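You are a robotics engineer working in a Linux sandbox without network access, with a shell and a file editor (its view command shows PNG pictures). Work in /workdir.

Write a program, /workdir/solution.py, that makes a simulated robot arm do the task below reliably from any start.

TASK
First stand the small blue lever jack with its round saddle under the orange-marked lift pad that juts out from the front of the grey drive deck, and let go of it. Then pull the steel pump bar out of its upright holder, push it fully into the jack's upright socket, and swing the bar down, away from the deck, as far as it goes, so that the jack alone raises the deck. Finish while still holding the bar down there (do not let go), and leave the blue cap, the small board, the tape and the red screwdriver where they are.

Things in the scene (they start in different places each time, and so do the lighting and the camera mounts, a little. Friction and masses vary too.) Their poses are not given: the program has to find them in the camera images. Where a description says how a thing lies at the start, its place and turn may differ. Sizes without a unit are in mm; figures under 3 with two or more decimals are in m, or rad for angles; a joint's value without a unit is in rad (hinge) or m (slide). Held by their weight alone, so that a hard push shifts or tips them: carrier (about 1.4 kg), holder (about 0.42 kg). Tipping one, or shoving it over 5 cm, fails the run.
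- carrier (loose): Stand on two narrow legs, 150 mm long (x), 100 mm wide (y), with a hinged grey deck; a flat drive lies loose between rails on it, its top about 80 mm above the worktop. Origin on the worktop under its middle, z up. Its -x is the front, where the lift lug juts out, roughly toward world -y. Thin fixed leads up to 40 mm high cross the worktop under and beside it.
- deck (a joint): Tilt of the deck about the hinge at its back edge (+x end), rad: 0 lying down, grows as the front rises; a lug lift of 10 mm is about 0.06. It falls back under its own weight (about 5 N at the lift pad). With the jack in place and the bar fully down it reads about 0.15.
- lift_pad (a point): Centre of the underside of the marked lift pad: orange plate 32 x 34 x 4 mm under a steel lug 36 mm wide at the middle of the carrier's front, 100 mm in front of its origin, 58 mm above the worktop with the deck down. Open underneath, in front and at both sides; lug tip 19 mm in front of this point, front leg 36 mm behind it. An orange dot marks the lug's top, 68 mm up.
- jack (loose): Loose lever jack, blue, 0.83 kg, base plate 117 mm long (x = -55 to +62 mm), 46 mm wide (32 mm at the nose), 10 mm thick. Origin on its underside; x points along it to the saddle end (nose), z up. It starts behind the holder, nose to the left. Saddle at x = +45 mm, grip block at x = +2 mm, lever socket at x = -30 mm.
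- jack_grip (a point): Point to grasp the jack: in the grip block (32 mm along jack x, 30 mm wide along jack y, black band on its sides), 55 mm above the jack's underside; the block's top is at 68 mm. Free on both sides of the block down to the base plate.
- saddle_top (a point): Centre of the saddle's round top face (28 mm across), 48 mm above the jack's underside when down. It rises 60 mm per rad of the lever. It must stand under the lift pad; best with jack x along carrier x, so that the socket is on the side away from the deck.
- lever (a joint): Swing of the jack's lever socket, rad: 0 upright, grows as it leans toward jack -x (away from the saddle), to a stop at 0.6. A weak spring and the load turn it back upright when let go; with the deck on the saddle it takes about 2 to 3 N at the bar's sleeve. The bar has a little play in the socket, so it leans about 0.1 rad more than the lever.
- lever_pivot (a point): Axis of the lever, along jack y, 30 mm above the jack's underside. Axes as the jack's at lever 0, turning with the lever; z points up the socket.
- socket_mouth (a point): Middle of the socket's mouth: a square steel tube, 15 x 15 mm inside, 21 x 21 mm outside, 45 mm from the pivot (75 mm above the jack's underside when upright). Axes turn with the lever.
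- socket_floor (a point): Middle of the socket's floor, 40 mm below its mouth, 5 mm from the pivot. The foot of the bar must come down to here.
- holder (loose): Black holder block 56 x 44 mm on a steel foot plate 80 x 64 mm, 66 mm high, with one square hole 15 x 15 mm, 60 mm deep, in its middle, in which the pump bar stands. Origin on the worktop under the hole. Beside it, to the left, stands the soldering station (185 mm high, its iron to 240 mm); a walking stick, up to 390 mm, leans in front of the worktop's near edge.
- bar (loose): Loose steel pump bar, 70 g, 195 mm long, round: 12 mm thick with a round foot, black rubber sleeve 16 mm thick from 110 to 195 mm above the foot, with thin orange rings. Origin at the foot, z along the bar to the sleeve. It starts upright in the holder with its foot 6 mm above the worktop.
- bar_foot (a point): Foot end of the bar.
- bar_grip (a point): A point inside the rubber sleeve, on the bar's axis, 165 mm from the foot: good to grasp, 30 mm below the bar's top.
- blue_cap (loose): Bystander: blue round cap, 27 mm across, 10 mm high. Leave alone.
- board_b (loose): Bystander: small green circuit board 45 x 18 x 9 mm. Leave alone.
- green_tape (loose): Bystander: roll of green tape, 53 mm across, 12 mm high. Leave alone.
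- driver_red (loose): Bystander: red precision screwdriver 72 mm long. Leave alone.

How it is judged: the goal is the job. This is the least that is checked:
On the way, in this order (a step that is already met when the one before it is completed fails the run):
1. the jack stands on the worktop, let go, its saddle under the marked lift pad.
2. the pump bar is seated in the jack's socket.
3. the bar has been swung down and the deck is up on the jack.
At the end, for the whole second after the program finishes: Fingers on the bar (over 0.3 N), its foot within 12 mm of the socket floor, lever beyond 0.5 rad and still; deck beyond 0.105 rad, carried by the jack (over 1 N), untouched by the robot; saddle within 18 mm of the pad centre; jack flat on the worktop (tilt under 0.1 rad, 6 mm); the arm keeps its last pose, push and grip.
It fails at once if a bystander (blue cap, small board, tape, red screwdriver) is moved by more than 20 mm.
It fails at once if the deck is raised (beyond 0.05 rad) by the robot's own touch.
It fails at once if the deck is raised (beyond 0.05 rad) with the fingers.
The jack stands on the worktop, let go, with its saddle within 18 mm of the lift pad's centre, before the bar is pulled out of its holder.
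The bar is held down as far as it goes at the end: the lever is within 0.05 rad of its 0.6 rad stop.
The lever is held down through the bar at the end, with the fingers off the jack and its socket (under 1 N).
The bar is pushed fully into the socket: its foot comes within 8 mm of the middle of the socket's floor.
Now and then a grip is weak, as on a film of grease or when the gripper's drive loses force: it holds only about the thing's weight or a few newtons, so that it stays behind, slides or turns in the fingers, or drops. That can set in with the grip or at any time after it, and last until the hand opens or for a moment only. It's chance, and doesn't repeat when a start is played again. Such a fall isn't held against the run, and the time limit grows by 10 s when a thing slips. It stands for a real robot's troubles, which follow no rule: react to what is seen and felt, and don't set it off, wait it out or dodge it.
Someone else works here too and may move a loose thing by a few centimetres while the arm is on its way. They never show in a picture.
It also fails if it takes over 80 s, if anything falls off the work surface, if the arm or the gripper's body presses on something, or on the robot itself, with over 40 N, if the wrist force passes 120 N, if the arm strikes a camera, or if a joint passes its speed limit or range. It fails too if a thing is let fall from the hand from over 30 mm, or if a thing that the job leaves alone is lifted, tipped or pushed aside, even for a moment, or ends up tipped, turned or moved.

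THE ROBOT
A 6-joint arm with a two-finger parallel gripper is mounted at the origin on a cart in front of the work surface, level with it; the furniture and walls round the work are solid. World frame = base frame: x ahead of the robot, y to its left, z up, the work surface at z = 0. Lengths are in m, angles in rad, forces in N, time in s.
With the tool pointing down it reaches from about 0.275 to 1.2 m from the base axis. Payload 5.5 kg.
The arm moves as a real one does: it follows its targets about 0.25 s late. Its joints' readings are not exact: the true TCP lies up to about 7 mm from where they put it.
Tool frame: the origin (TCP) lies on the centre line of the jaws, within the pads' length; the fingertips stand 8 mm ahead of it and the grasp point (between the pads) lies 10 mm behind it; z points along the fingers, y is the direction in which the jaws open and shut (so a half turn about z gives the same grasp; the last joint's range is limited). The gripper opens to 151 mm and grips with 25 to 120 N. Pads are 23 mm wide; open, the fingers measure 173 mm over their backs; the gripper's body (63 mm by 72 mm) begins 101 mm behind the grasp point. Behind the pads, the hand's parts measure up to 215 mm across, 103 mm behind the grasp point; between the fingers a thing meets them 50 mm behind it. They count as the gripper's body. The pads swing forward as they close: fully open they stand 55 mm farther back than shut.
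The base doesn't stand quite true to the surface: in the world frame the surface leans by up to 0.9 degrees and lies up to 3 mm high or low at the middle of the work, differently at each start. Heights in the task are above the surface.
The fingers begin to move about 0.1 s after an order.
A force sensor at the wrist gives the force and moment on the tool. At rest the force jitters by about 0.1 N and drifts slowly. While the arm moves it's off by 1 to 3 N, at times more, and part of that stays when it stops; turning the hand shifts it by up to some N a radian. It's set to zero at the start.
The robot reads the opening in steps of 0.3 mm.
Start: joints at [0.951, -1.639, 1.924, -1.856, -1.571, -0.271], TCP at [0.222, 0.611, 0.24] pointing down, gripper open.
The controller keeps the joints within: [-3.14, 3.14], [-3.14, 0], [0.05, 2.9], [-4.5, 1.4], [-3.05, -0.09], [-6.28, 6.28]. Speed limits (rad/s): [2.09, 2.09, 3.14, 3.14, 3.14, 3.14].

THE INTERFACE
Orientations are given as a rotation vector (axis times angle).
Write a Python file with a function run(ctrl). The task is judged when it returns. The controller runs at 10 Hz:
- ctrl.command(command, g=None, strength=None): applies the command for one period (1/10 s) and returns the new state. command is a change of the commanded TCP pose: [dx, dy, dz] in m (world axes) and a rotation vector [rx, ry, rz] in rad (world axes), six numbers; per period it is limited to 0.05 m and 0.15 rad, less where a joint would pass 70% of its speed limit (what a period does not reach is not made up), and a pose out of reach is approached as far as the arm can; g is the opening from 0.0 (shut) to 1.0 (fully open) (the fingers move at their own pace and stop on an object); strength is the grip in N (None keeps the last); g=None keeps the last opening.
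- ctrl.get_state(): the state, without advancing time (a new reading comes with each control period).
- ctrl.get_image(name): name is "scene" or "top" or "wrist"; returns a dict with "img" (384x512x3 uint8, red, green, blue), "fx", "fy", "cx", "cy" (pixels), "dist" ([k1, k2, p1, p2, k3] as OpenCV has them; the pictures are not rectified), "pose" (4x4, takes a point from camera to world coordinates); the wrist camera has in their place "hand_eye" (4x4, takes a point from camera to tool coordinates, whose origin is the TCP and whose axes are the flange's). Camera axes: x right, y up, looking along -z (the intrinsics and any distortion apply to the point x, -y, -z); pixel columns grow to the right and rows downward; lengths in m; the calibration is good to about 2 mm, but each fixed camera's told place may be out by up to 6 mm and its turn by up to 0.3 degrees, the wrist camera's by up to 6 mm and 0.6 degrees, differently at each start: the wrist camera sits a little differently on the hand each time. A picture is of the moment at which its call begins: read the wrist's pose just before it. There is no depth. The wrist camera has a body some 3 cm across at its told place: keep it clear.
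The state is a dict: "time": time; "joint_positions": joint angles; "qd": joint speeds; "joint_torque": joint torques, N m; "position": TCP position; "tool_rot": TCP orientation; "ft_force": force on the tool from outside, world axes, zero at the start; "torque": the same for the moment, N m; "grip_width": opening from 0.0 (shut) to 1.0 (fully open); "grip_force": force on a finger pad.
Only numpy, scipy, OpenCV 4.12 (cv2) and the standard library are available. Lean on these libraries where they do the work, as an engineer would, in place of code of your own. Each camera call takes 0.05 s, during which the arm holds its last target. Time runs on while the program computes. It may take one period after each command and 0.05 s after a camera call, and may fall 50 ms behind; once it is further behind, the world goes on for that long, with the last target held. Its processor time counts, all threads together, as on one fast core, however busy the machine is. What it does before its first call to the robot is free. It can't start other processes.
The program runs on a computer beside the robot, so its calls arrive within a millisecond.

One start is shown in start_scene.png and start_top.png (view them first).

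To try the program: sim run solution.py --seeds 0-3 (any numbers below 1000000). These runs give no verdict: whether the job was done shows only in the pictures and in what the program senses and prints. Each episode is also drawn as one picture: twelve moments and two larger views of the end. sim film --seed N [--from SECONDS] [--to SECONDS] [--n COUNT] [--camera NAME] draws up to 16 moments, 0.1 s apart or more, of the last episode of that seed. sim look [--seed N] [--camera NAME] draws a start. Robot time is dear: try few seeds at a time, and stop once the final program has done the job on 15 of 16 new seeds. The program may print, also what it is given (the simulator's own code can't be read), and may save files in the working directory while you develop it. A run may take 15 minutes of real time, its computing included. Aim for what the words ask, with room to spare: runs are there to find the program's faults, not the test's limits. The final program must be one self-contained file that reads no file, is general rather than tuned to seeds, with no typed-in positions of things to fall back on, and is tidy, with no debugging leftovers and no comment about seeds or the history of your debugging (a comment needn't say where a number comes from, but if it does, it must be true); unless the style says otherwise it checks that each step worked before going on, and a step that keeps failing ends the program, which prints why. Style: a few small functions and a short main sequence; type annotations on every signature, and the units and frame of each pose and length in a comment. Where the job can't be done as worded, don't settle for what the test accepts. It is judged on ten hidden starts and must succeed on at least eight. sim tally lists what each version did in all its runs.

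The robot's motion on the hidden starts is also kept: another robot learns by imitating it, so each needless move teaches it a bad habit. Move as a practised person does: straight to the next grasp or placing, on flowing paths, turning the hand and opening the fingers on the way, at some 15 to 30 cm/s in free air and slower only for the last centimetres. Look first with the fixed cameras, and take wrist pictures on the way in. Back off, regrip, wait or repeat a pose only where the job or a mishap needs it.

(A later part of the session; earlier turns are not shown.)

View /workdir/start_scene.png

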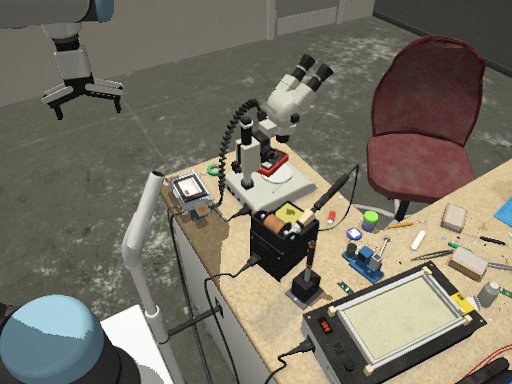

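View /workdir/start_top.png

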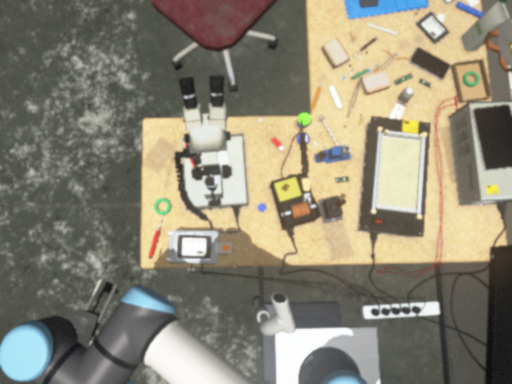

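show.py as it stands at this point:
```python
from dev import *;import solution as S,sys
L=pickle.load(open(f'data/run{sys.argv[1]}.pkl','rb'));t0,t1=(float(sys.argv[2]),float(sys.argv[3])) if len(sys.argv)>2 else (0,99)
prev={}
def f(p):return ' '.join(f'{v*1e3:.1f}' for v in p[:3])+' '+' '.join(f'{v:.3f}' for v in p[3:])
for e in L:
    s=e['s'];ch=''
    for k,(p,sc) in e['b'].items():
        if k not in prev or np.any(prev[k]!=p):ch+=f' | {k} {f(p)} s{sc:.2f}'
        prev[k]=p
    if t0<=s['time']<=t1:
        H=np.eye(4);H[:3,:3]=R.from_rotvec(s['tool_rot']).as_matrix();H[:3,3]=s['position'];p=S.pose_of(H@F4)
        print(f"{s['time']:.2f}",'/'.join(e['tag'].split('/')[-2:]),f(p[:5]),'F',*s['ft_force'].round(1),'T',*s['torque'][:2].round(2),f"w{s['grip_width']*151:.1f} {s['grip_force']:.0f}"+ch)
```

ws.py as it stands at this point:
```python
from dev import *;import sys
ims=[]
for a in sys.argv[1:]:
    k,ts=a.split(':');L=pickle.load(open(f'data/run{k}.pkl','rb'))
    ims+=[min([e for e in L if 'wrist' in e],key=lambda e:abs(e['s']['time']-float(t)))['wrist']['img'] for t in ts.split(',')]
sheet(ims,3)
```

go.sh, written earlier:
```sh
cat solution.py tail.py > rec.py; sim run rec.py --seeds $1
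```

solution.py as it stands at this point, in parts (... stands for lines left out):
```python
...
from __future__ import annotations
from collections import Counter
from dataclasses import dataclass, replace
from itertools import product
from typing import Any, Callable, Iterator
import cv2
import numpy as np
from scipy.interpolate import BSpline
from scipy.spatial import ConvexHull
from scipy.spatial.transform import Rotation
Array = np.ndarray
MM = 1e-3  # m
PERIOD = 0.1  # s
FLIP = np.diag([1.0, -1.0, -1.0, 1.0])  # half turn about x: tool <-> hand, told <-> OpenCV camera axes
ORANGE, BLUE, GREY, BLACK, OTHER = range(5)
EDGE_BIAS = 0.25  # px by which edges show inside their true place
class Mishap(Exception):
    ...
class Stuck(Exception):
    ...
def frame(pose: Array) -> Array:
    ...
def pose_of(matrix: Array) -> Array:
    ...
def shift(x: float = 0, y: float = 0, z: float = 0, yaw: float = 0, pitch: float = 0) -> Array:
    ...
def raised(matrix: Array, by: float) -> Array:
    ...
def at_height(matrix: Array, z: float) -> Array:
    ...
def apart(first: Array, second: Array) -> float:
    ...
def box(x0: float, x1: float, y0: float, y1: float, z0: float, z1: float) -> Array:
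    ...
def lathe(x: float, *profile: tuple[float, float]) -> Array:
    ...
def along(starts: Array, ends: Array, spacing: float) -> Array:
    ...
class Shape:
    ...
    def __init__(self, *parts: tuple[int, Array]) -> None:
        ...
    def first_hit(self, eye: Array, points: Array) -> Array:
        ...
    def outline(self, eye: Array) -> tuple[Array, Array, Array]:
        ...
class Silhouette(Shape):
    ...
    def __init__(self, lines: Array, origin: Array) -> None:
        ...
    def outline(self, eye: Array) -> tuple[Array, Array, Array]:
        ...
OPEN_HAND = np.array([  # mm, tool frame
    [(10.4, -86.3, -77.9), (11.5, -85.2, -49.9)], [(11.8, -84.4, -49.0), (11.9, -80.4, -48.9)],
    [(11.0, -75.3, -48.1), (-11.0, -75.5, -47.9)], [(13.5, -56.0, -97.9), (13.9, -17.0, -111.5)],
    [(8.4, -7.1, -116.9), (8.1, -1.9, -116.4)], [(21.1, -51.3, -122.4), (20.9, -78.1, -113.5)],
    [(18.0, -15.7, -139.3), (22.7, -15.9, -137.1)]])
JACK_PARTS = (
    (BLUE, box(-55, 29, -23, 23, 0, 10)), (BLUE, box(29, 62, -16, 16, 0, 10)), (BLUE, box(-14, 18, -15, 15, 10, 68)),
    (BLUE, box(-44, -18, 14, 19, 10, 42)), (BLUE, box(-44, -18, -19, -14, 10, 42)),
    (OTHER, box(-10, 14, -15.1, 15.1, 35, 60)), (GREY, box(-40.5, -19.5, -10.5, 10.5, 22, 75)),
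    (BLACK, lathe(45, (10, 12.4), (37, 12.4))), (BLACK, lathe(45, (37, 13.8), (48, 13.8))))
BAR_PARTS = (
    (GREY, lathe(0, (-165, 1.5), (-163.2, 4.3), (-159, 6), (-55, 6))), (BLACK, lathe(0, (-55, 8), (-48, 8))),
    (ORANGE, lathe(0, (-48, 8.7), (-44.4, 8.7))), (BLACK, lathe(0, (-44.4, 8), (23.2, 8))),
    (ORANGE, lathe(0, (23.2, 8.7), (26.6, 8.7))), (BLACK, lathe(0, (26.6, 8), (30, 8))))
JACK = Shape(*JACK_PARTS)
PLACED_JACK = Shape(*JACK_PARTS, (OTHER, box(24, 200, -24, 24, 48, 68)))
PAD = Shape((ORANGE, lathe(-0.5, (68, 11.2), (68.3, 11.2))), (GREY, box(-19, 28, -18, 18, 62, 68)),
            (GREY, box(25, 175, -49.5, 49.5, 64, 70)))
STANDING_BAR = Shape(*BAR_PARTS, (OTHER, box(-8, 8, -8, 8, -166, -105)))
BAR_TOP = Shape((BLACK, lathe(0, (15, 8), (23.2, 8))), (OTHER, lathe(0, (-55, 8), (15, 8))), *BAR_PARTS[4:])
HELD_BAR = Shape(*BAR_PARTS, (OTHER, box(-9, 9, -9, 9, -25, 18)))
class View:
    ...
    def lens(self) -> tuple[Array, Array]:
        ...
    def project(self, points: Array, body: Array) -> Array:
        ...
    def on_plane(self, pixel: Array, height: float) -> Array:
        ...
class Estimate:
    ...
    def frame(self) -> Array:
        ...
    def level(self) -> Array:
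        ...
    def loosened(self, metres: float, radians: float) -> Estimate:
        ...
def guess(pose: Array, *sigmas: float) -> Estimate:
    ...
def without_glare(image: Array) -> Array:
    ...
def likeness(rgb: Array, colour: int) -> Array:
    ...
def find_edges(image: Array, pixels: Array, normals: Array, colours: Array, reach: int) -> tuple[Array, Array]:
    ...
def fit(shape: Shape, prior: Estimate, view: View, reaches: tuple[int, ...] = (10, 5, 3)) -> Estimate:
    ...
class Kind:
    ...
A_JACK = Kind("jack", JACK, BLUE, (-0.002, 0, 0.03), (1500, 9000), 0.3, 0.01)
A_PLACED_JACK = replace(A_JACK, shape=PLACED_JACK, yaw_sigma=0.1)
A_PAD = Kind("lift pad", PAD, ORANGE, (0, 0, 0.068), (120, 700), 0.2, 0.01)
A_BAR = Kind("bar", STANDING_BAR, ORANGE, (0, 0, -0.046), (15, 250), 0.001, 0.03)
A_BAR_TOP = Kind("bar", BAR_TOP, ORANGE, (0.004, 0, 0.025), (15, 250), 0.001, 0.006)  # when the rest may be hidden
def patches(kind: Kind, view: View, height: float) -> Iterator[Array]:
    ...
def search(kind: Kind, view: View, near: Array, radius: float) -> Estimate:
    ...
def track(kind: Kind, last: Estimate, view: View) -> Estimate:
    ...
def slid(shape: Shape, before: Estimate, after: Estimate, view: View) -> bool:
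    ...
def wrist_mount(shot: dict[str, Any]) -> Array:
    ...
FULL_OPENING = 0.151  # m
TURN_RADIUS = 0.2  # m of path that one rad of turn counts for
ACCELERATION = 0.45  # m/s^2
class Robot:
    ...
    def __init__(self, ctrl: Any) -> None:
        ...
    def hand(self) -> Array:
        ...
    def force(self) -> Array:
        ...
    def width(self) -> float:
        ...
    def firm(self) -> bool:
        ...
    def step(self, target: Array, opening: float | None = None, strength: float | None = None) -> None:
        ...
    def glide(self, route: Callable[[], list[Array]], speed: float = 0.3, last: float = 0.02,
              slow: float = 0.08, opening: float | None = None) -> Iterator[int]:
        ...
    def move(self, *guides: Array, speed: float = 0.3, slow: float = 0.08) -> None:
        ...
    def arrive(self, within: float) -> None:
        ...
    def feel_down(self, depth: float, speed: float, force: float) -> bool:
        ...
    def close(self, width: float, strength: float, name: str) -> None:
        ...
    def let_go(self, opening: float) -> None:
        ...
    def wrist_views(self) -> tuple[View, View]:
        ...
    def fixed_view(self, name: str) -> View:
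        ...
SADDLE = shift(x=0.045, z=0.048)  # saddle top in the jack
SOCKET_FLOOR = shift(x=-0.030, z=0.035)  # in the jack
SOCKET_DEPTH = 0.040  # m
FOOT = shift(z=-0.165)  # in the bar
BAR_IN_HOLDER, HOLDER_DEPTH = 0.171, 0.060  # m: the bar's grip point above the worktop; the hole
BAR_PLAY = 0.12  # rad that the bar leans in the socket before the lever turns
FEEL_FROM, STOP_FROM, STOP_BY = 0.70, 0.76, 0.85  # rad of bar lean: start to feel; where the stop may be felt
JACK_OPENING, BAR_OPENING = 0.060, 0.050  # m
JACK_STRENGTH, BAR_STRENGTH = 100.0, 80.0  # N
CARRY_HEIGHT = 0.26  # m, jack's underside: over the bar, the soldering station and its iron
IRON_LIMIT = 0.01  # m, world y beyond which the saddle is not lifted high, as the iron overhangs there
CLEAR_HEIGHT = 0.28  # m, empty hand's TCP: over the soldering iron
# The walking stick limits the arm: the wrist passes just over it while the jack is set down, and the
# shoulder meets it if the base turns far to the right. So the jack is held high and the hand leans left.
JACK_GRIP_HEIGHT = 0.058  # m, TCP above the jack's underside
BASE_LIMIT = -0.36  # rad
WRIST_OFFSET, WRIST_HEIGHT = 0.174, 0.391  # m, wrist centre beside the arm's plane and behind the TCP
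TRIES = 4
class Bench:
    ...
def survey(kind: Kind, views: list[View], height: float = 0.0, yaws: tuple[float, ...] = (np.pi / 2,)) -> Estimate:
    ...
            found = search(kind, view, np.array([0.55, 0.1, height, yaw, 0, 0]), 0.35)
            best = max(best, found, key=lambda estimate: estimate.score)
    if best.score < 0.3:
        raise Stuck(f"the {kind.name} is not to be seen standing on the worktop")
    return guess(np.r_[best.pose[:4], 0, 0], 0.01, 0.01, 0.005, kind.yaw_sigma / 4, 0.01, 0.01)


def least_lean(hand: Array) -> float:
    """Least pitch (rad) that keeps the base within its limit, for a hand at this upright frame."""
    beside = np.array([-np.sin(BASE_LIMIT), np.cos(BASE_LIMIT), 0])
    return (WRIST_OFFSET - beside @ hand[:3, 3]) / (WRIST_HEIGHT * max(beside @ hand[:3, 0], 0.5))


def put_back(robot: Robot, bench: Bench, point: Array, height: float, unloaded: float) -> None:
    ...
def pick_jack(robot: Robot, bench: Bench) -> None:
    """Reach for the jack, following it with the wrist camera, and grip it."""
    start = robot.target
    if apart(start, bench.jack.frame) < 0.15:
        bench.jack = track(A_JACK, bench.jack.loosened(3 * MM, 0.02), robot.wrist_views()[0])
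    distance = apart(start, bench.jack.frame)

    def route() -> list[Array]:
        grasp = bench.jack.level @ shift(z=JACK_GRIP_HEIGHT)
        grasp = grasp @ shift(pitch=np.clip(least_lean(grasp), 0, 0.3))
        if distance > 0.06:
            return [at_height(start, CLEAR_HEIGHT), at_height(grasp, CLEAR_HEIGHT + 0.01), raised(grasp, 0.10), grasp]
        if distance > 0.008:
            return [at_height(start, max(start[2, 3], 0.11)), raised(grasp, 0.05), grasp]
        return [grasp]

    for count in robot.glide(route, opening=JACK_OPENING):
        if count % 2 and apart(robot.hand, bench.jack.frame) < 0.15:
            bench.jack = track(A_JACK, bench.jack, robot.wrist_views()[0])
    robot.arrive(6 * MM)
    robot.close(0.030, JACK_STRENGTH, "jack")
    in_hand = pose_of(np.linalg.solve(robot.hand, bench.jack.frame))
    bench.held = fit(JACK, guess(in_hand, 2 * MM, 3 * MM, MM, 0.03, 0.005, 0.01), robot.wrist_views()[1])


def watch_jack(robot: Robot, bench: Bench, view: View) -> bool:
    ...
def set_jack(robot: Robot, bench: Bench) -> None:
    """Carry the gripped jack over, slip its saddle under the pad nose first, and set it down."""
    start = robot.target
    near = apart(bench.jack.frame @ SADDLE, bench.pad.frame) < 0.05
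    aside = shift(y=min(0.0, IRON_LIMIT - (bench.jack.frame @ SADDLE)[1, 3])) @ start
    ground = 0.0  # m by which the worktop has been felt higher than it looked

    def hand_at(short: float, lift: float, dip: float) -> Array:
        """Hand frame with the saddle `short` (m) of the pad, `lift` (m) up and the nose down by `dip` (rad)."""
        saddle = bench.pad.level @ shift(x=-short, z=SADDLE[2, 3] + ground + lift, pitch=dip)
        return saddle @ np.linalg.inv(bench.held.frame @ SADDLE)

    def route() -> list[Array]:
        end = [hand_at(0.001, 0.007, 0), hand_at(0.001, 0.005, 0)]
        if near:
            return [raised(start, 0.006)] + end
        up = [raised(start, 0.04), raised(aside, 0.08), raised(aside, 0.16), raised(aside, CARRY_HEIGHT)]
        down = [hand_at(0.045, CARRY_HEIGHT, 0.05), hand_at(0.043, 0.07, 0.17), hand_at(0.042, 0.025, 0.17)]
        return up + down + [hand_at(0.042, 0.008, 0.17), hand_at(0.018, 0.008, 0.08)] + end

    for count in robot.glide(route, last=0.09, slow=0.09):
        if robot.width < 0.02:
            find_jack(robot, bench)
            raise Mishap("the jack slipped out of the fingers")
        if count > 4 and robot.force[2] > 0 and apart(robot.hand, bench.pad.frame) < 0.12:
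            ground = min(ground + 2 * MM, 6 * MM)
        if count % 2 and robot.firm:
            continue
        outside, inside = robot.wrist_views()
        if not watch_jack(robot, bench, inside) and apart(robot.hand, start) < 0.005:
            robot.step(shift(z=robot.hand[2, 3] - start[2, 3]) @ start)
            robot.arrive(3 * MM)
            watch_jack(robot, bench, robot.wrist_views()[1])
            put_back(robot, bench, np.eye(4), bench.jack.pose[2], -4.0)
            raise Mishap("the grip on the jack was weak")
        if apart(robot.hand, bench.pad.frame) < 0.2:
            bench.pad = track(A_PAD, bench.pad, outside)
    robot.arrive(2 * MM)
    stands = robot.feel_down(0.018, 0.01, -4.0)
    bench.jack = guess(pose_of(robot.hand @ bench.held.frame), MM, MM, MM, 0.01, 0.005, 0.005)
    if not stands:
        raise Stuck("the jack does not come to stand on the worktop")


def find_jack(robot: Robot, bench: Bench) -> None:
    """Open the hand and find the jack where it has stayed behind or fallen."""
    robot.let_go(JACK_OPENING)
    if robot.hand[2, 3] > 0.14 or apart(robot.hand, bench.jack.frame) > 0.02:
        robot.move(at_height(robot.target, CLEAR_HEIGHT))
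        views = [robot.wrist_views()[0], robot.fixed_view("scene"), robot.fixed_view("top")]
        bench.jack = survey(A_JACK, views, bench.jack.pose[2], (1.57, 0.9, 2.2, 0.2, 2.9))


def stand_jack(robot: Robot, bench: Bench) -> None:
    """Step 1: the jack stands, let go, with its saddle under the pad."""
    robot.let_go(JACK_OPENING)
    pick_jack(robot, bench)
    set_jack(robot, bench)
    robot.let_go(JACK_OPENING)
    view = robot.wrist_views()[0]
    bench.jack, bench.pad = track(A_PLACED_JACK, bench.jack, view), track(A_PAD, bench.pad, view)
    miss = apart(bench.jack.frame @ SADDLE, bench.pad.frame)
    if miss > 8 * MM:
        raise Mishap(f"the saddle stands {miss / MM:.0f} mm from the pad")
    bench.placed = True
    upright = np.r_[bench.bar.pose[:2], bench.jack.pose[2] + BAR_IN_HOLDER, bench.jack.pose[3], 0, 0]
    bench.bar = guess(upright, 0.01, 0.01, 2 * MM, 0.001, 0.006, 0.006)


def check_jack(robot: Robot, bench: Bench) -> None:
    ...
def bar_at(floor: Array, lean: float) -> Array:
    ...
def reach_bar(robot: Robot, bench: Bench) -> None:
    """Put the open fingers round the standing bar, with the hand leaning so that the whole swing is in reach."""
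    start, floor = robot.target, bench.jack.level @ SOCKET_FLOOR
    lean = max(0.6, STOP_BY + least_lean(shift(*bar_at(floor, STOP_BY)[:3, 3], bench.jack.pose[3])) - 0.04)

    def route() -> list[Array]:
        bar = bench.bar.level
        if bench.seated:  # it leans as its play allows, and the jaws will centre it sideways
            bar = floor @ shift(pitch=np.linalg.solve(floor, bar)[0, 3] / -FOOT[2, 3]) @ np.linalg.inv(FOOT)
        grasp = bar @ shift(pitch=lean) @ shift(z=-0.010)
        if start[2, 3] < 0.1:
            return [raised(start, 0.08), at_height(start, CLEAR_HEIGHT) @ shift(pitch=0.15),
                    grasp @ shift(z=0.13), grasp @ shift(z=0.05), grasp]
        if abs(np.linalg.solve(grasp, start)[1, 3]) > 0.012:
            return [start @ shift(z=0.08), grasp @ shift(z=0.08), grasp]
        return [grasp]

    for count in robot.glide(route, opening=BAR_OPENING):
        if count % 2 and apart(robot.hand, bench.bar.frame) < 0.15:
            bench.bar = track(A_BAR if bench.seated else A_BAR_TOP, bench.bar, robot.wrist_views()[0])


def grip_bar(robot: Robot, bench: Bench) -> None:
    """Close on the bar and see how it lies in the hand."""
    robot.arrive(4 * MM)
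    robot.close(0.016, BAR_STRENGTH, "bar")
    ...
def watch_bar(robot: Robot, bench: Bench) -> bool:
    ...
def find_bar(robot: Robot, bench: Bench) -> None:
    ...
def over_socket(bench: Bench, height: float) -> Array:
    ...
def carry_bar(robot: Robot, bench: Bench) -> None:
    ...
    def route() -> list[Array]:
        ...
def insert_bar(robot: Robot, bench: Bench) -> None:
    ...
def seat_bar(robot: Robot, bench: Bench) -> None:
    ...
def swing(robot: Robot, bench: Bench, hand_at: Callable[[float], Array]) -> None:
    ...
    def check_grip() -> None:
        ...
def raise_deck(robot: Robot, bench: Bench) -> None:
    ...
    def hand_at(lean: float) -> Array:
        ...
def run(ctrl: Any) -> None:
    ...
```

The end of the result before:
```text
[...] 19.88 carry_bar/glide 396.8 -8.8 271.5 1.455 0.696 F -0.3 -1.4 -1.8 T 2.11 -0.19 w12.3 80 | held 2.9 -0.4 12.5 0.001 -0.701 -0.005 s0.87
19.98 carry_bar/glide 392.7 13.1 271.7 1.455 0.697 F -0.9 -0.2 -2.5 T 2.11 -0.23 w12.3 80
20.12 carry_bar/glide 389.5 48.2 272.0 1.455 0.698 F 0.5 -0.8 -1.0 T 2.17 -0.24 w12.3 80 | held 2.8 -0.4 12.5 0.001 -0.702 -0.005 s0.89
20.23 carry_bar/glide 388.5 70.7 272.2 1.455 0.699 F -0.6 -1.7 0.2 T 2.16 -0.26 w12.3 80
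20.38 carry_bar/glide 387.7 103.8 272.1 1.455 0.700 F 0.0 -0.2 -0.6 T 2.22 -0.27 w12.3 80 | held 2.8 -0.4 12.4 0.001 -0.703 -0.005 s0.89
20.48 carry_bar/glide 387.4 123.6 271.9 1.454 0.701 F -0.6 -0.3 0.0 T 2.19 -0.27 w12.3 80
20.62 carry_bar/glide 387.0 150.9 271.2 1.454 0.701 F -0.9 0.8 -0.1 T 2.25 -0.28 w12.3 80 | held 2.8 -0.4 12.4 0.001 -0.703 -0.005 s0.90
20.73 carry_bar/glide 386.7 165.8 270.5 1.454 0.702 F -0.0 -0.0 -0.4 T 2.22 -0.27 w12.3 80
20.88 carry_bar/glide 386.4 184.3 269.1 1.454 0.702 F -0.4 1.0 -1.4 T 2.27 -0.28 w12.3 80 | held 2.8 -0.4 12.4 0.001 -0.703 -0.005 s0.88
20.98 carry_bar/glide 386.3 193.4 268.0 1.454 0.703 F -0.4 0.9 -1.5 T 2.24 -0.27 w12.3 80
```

```bash
cd /workdir && python3 show.py 65520 4.9 6.6| cut -c1-200; python3 ws.py 40643:4.6,5.2,5.45,5.7,6.1,7.3 65520:4.8,5.4,5.6,5.9,6.3,6.9
```

View /workdir/pics/a.png

```text
4.93 pick_jack/arrive 707.9 -24.6 71.7 1.373 0.000 F -0.6 0.1 0.3 T -0.02 -0.01 w60.1 0 | jack 708.0 -24.7 10.0 1.373 0.009 -0.011 s0.75
5.03 pick_jack/close 707.9 -24.7 69.7 1.373 0.000 F 0.1 0.9 0.1 T -0.03 -0.01 w60.1 0
5.13 pick_jack/close 707.9 -24.7 68.7 1.373 0.000 F -0.5 0.7 0.2 T -0.02 -0.01 w45.8 0
5.23 pick_jack/close 707.9 -24.6 68.2 1.373 0.000 F -14.3 2.9 10.9 T 0.88 4.68 w29.9 7
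5.33 pick_jack/close 708.8 -24.9 69.1 1.373 0.000 F -4.6 1.7 17.2 T 0.45 1.7 w24.6 105
5.48 set_jack/glide 708.8 -24.9 69.2 1.373 0.000 F 0.7 0.3 4.4 T -0.07 -0.58 w24.6 103 | held -0.0 -0.5 -59.3 -0.001 0.010 -0.008 s0.72
5.58 set_jack/glide 707.9 -24.7 71.2 1.373 0.000 F 1.3 0.7 -3.0 T -0.14 -0.71 w24.0 103
5.73 set_jack/glide 707.9 -24.7 82.4 1.373 -0.000 F -1.1 0.8 1.3 T 0.05 0.11 w21.0 106
5.83 set_jack/glide 708.9 -25.0 95.3 1.373 0.000 F -0.6 -0.2 -1.7 T -0.11 0.05 w3.4 0
5.93 find_jack/let_go 708.4 -24.8 112.3 1.373 -0.000 F -2.5 -0.3 2.0 T -0.02 -0.01 w0.0 0
6.03 find_jack/let_go 708.7 -24.9 127.1 1.373 0.000 F -0.8 0.4 2.3 T -0.02 -0.03 w14.2 0
6.13 find_jack/let_go 708.5 -24.8 135.4 1.373 0.000 F -0.3 -0.1 1.5 T -0.03 -0.0 w30.5 0
6.23 find_jack/let_go 708.3 -24.8 139.5 1.373 0.000 F -0.0 0.4 0.4 T -0.03 -0.0 w46.4 0
6.33 pick_jack/glide 708.2 -24.7 141.3 1.373 0.000 F 0.2 0.5 0.4 T -0.02 -0.01 w59.8 0
6.48 pick_jack/glide 707.9 -24.7 138.1 1.373 0.000 F 0.4 0.4 0.8 T -0.04 -0.08 w60.1 0 | jack 682.3 -19.0 9.0 1.421 0.009 -0.013 s0.59
6.58 pick_jack/glide 705.5 -24.2 131.5 1.378 0.000 F 0.3 -0.9 1.0 T -0.03 -0.04 w60.1 0
```

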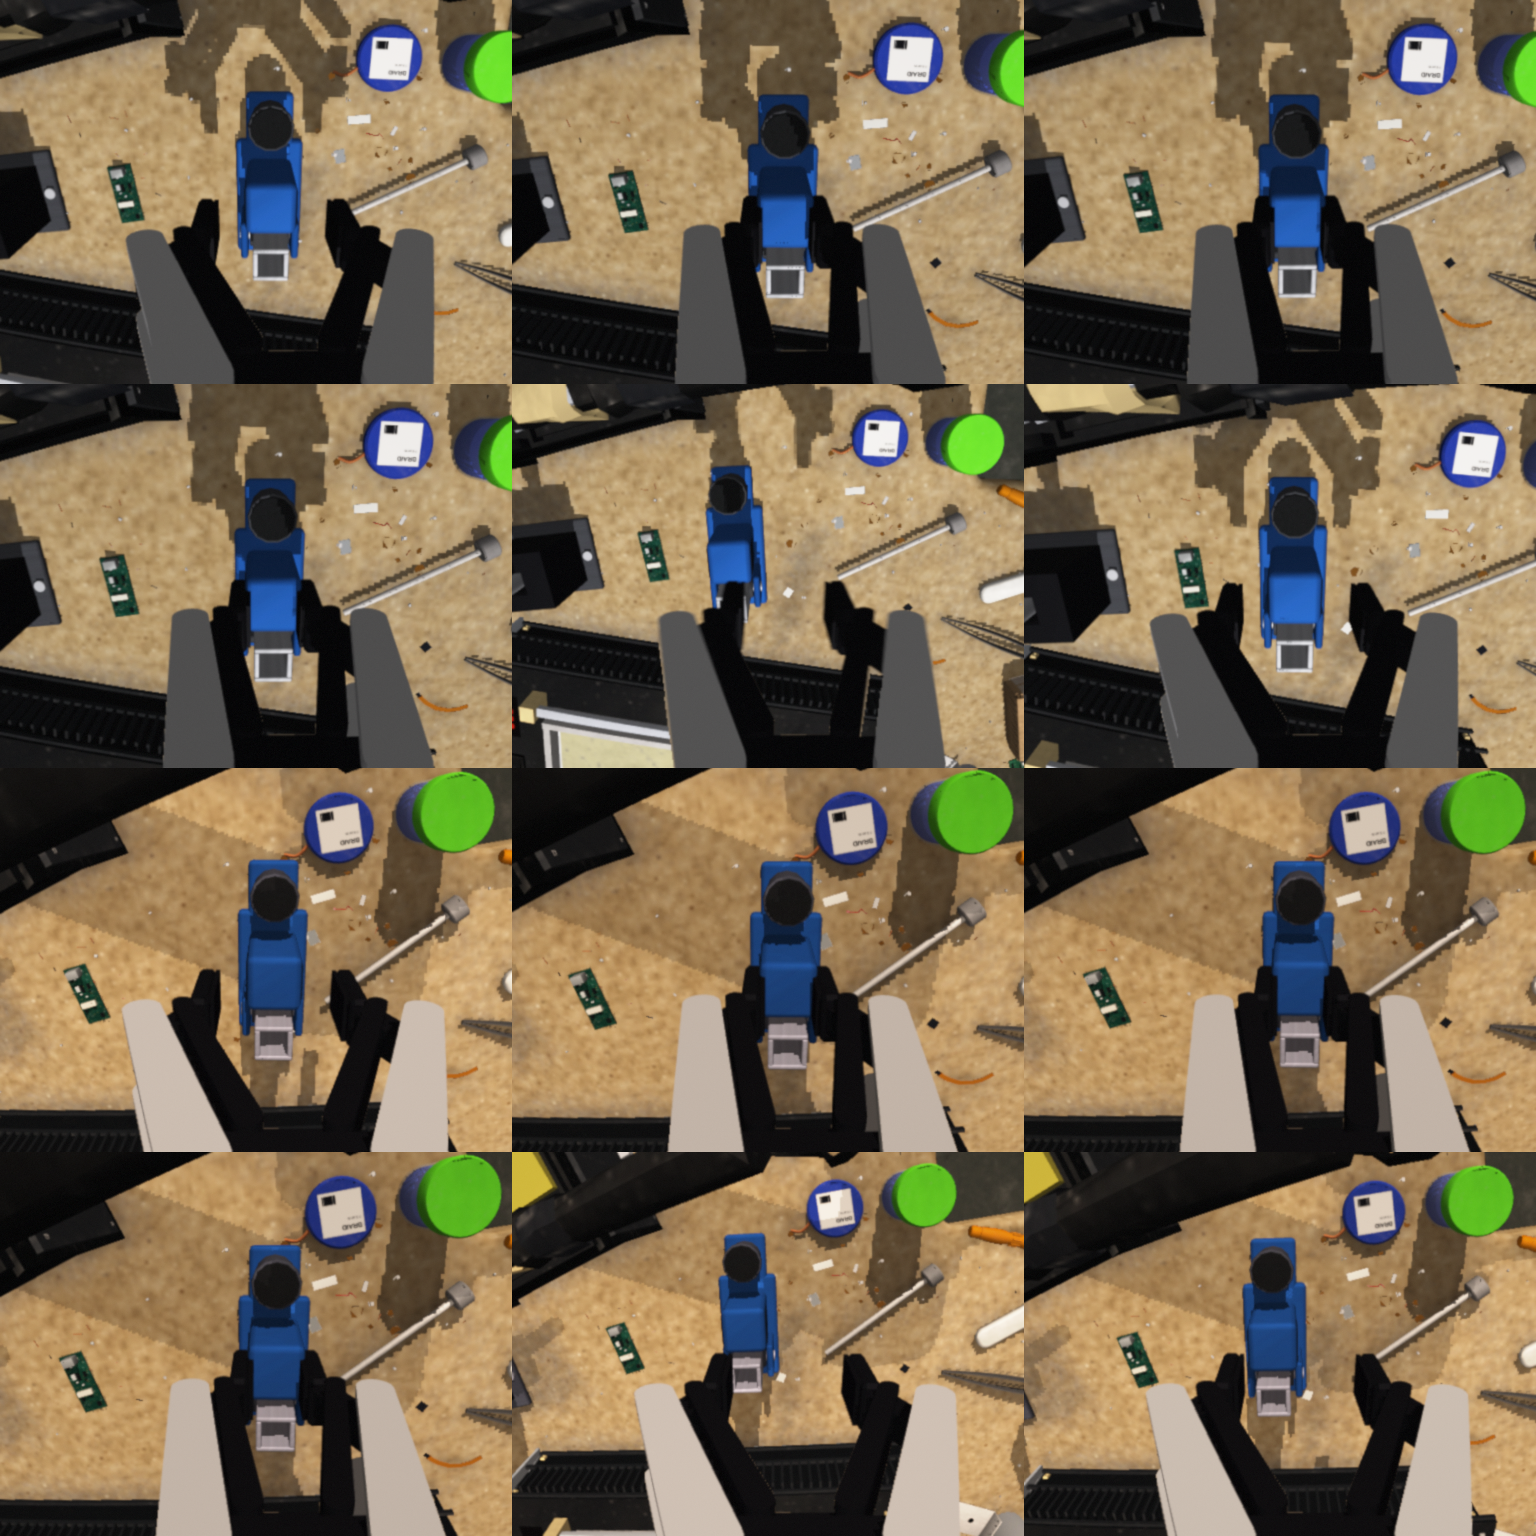

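```bash
cd /workdir && python3 - <<'E'
s=open('solution.py').read()
def rep(a,b):
    global s
    assert s.count(a)==1,a
    s=s.replace(a,b)
rep("JACK_STRENGTH, BAR_STRENGTH = 100.0, 80.0  # N","JACK_STRENGTH, BAR_STRENGTH = 55.0, 80.0  # N; a harder grip flicks a slipping jack aside")
rep('''    start = robot.target
    if apart(start, bench.jack.frame) < 0.15:
        bench.jack = track(A_JACK, bench.jack.loosened(3 * MM, 0.02), robot.wrist_views()[0])
    distance = apart(start, bench.jack.frame)
''','''    bench.jack = follow(robot, A_JACK, bench.jack)
    start = robot.target
    distance = apart(start, bench.jack.frame)
''')
rep('''        if count % 2 and apart(robot.hand, bench.jack.frame) < 0.15:
            bench.jack = track(A_JACK, bench.jack, robot.wrist_views()[0])
''','''        if count % 2:
            bench.jack = follow(robot, A_JACK, bench.jack)
''')
rep('''    for count in robot.glide(route, opening=BAR_OPENING):
        if count % 2 and apart(robot.hand, bench.bar.frame) < 0.15:
            bench.bar = track(A_BAR if bench.seated else A_BAR_TOP, bench.bar, robot.wrist_views()[0])
''','''    kind = A_BAR if bench.seated else A_BAR_TOP
    bench.bar = follow(robot, kind, bench.bar)
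    for count in robot.glide(route, opening=BAR_OPENING):
        if count % 2:
            bench.bar = follow(robot, kind, bench.bar)
''')
rep('''def least_lean(''','''def follow(robot: Robot, kind: Kind, last: Estimate) -> Estimate:
    """Update a standing thing from a wrist picture, if the hand is near enough to see it."""
    return track(kind, last, robot.wrist_views()[0]) if apart(robot.hand, last.frame) < 0.15 else last


def least_lean(''')
rep('''    robot.let_go(JACK_OPENING)
    if robot.hand[2, 3] > 0.14''','''    robot.let_go(JACK_OPENING)
    bench.jack = bench.jack.loosened(3 * MM, 0.02)
    if robot.hand[2, 3] > 0.14''')
open('solution.py','w').write(s)
E
(sh go.sh 32 "('set_jack',25,29.9)"; sh go.sh 33 "('set_jack',4,29.9)") | tee out.txt; python3 summ.py
```

```text
seed 32: ran (34.26 s, 0.31 s of it while the program computed)
  peaks (forces smoothed over 0.04 s; joint_speed as a share of its limit): {'wrist_N': 14.49, 'joint_speed': 0.26}
  printed:
    Stopped: the bar does not go into the socket.
    log 73871
seed 32 drawn, picture: /workdir/pics/film_56_32.png
1 run
seed 33: ran (29.62 s, 0.42 s of it while the program computed)
  peaks (forces smoothed over 0.04 s; joint_speed as a share of its limit): {'wrist_N': 20.97, 'joint_speed': 0.32}; upsets: ['jack was moved 18 mm at 3.6 s']
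  printed:
    Trying again: the grip on the jack was weak.
    Done: the bar is held down at the lever's stop.
    log 07289
seed 33 drawn, picture: /workdir/pics/film_57_33.png
1 run
73871 q1min -0.300 jack mv6 z4.7 s0.55 pad mv7 z0.7 s0.72 | setF 1 z12.6 | miss 21.0 floor 38.5 F1 lat2.4 held -0.691 s0.75
07289 q1min -0.384 jack mv22 z1.6 s0.59 pad mv2 z0.6 s0.69 | setF 13 z3.0 | miss 0.5 floor 1.7 F22 lat2.5 held -0.661 s0.86 | lean 0.848 F[-2.6 -2.2  6.6]
```

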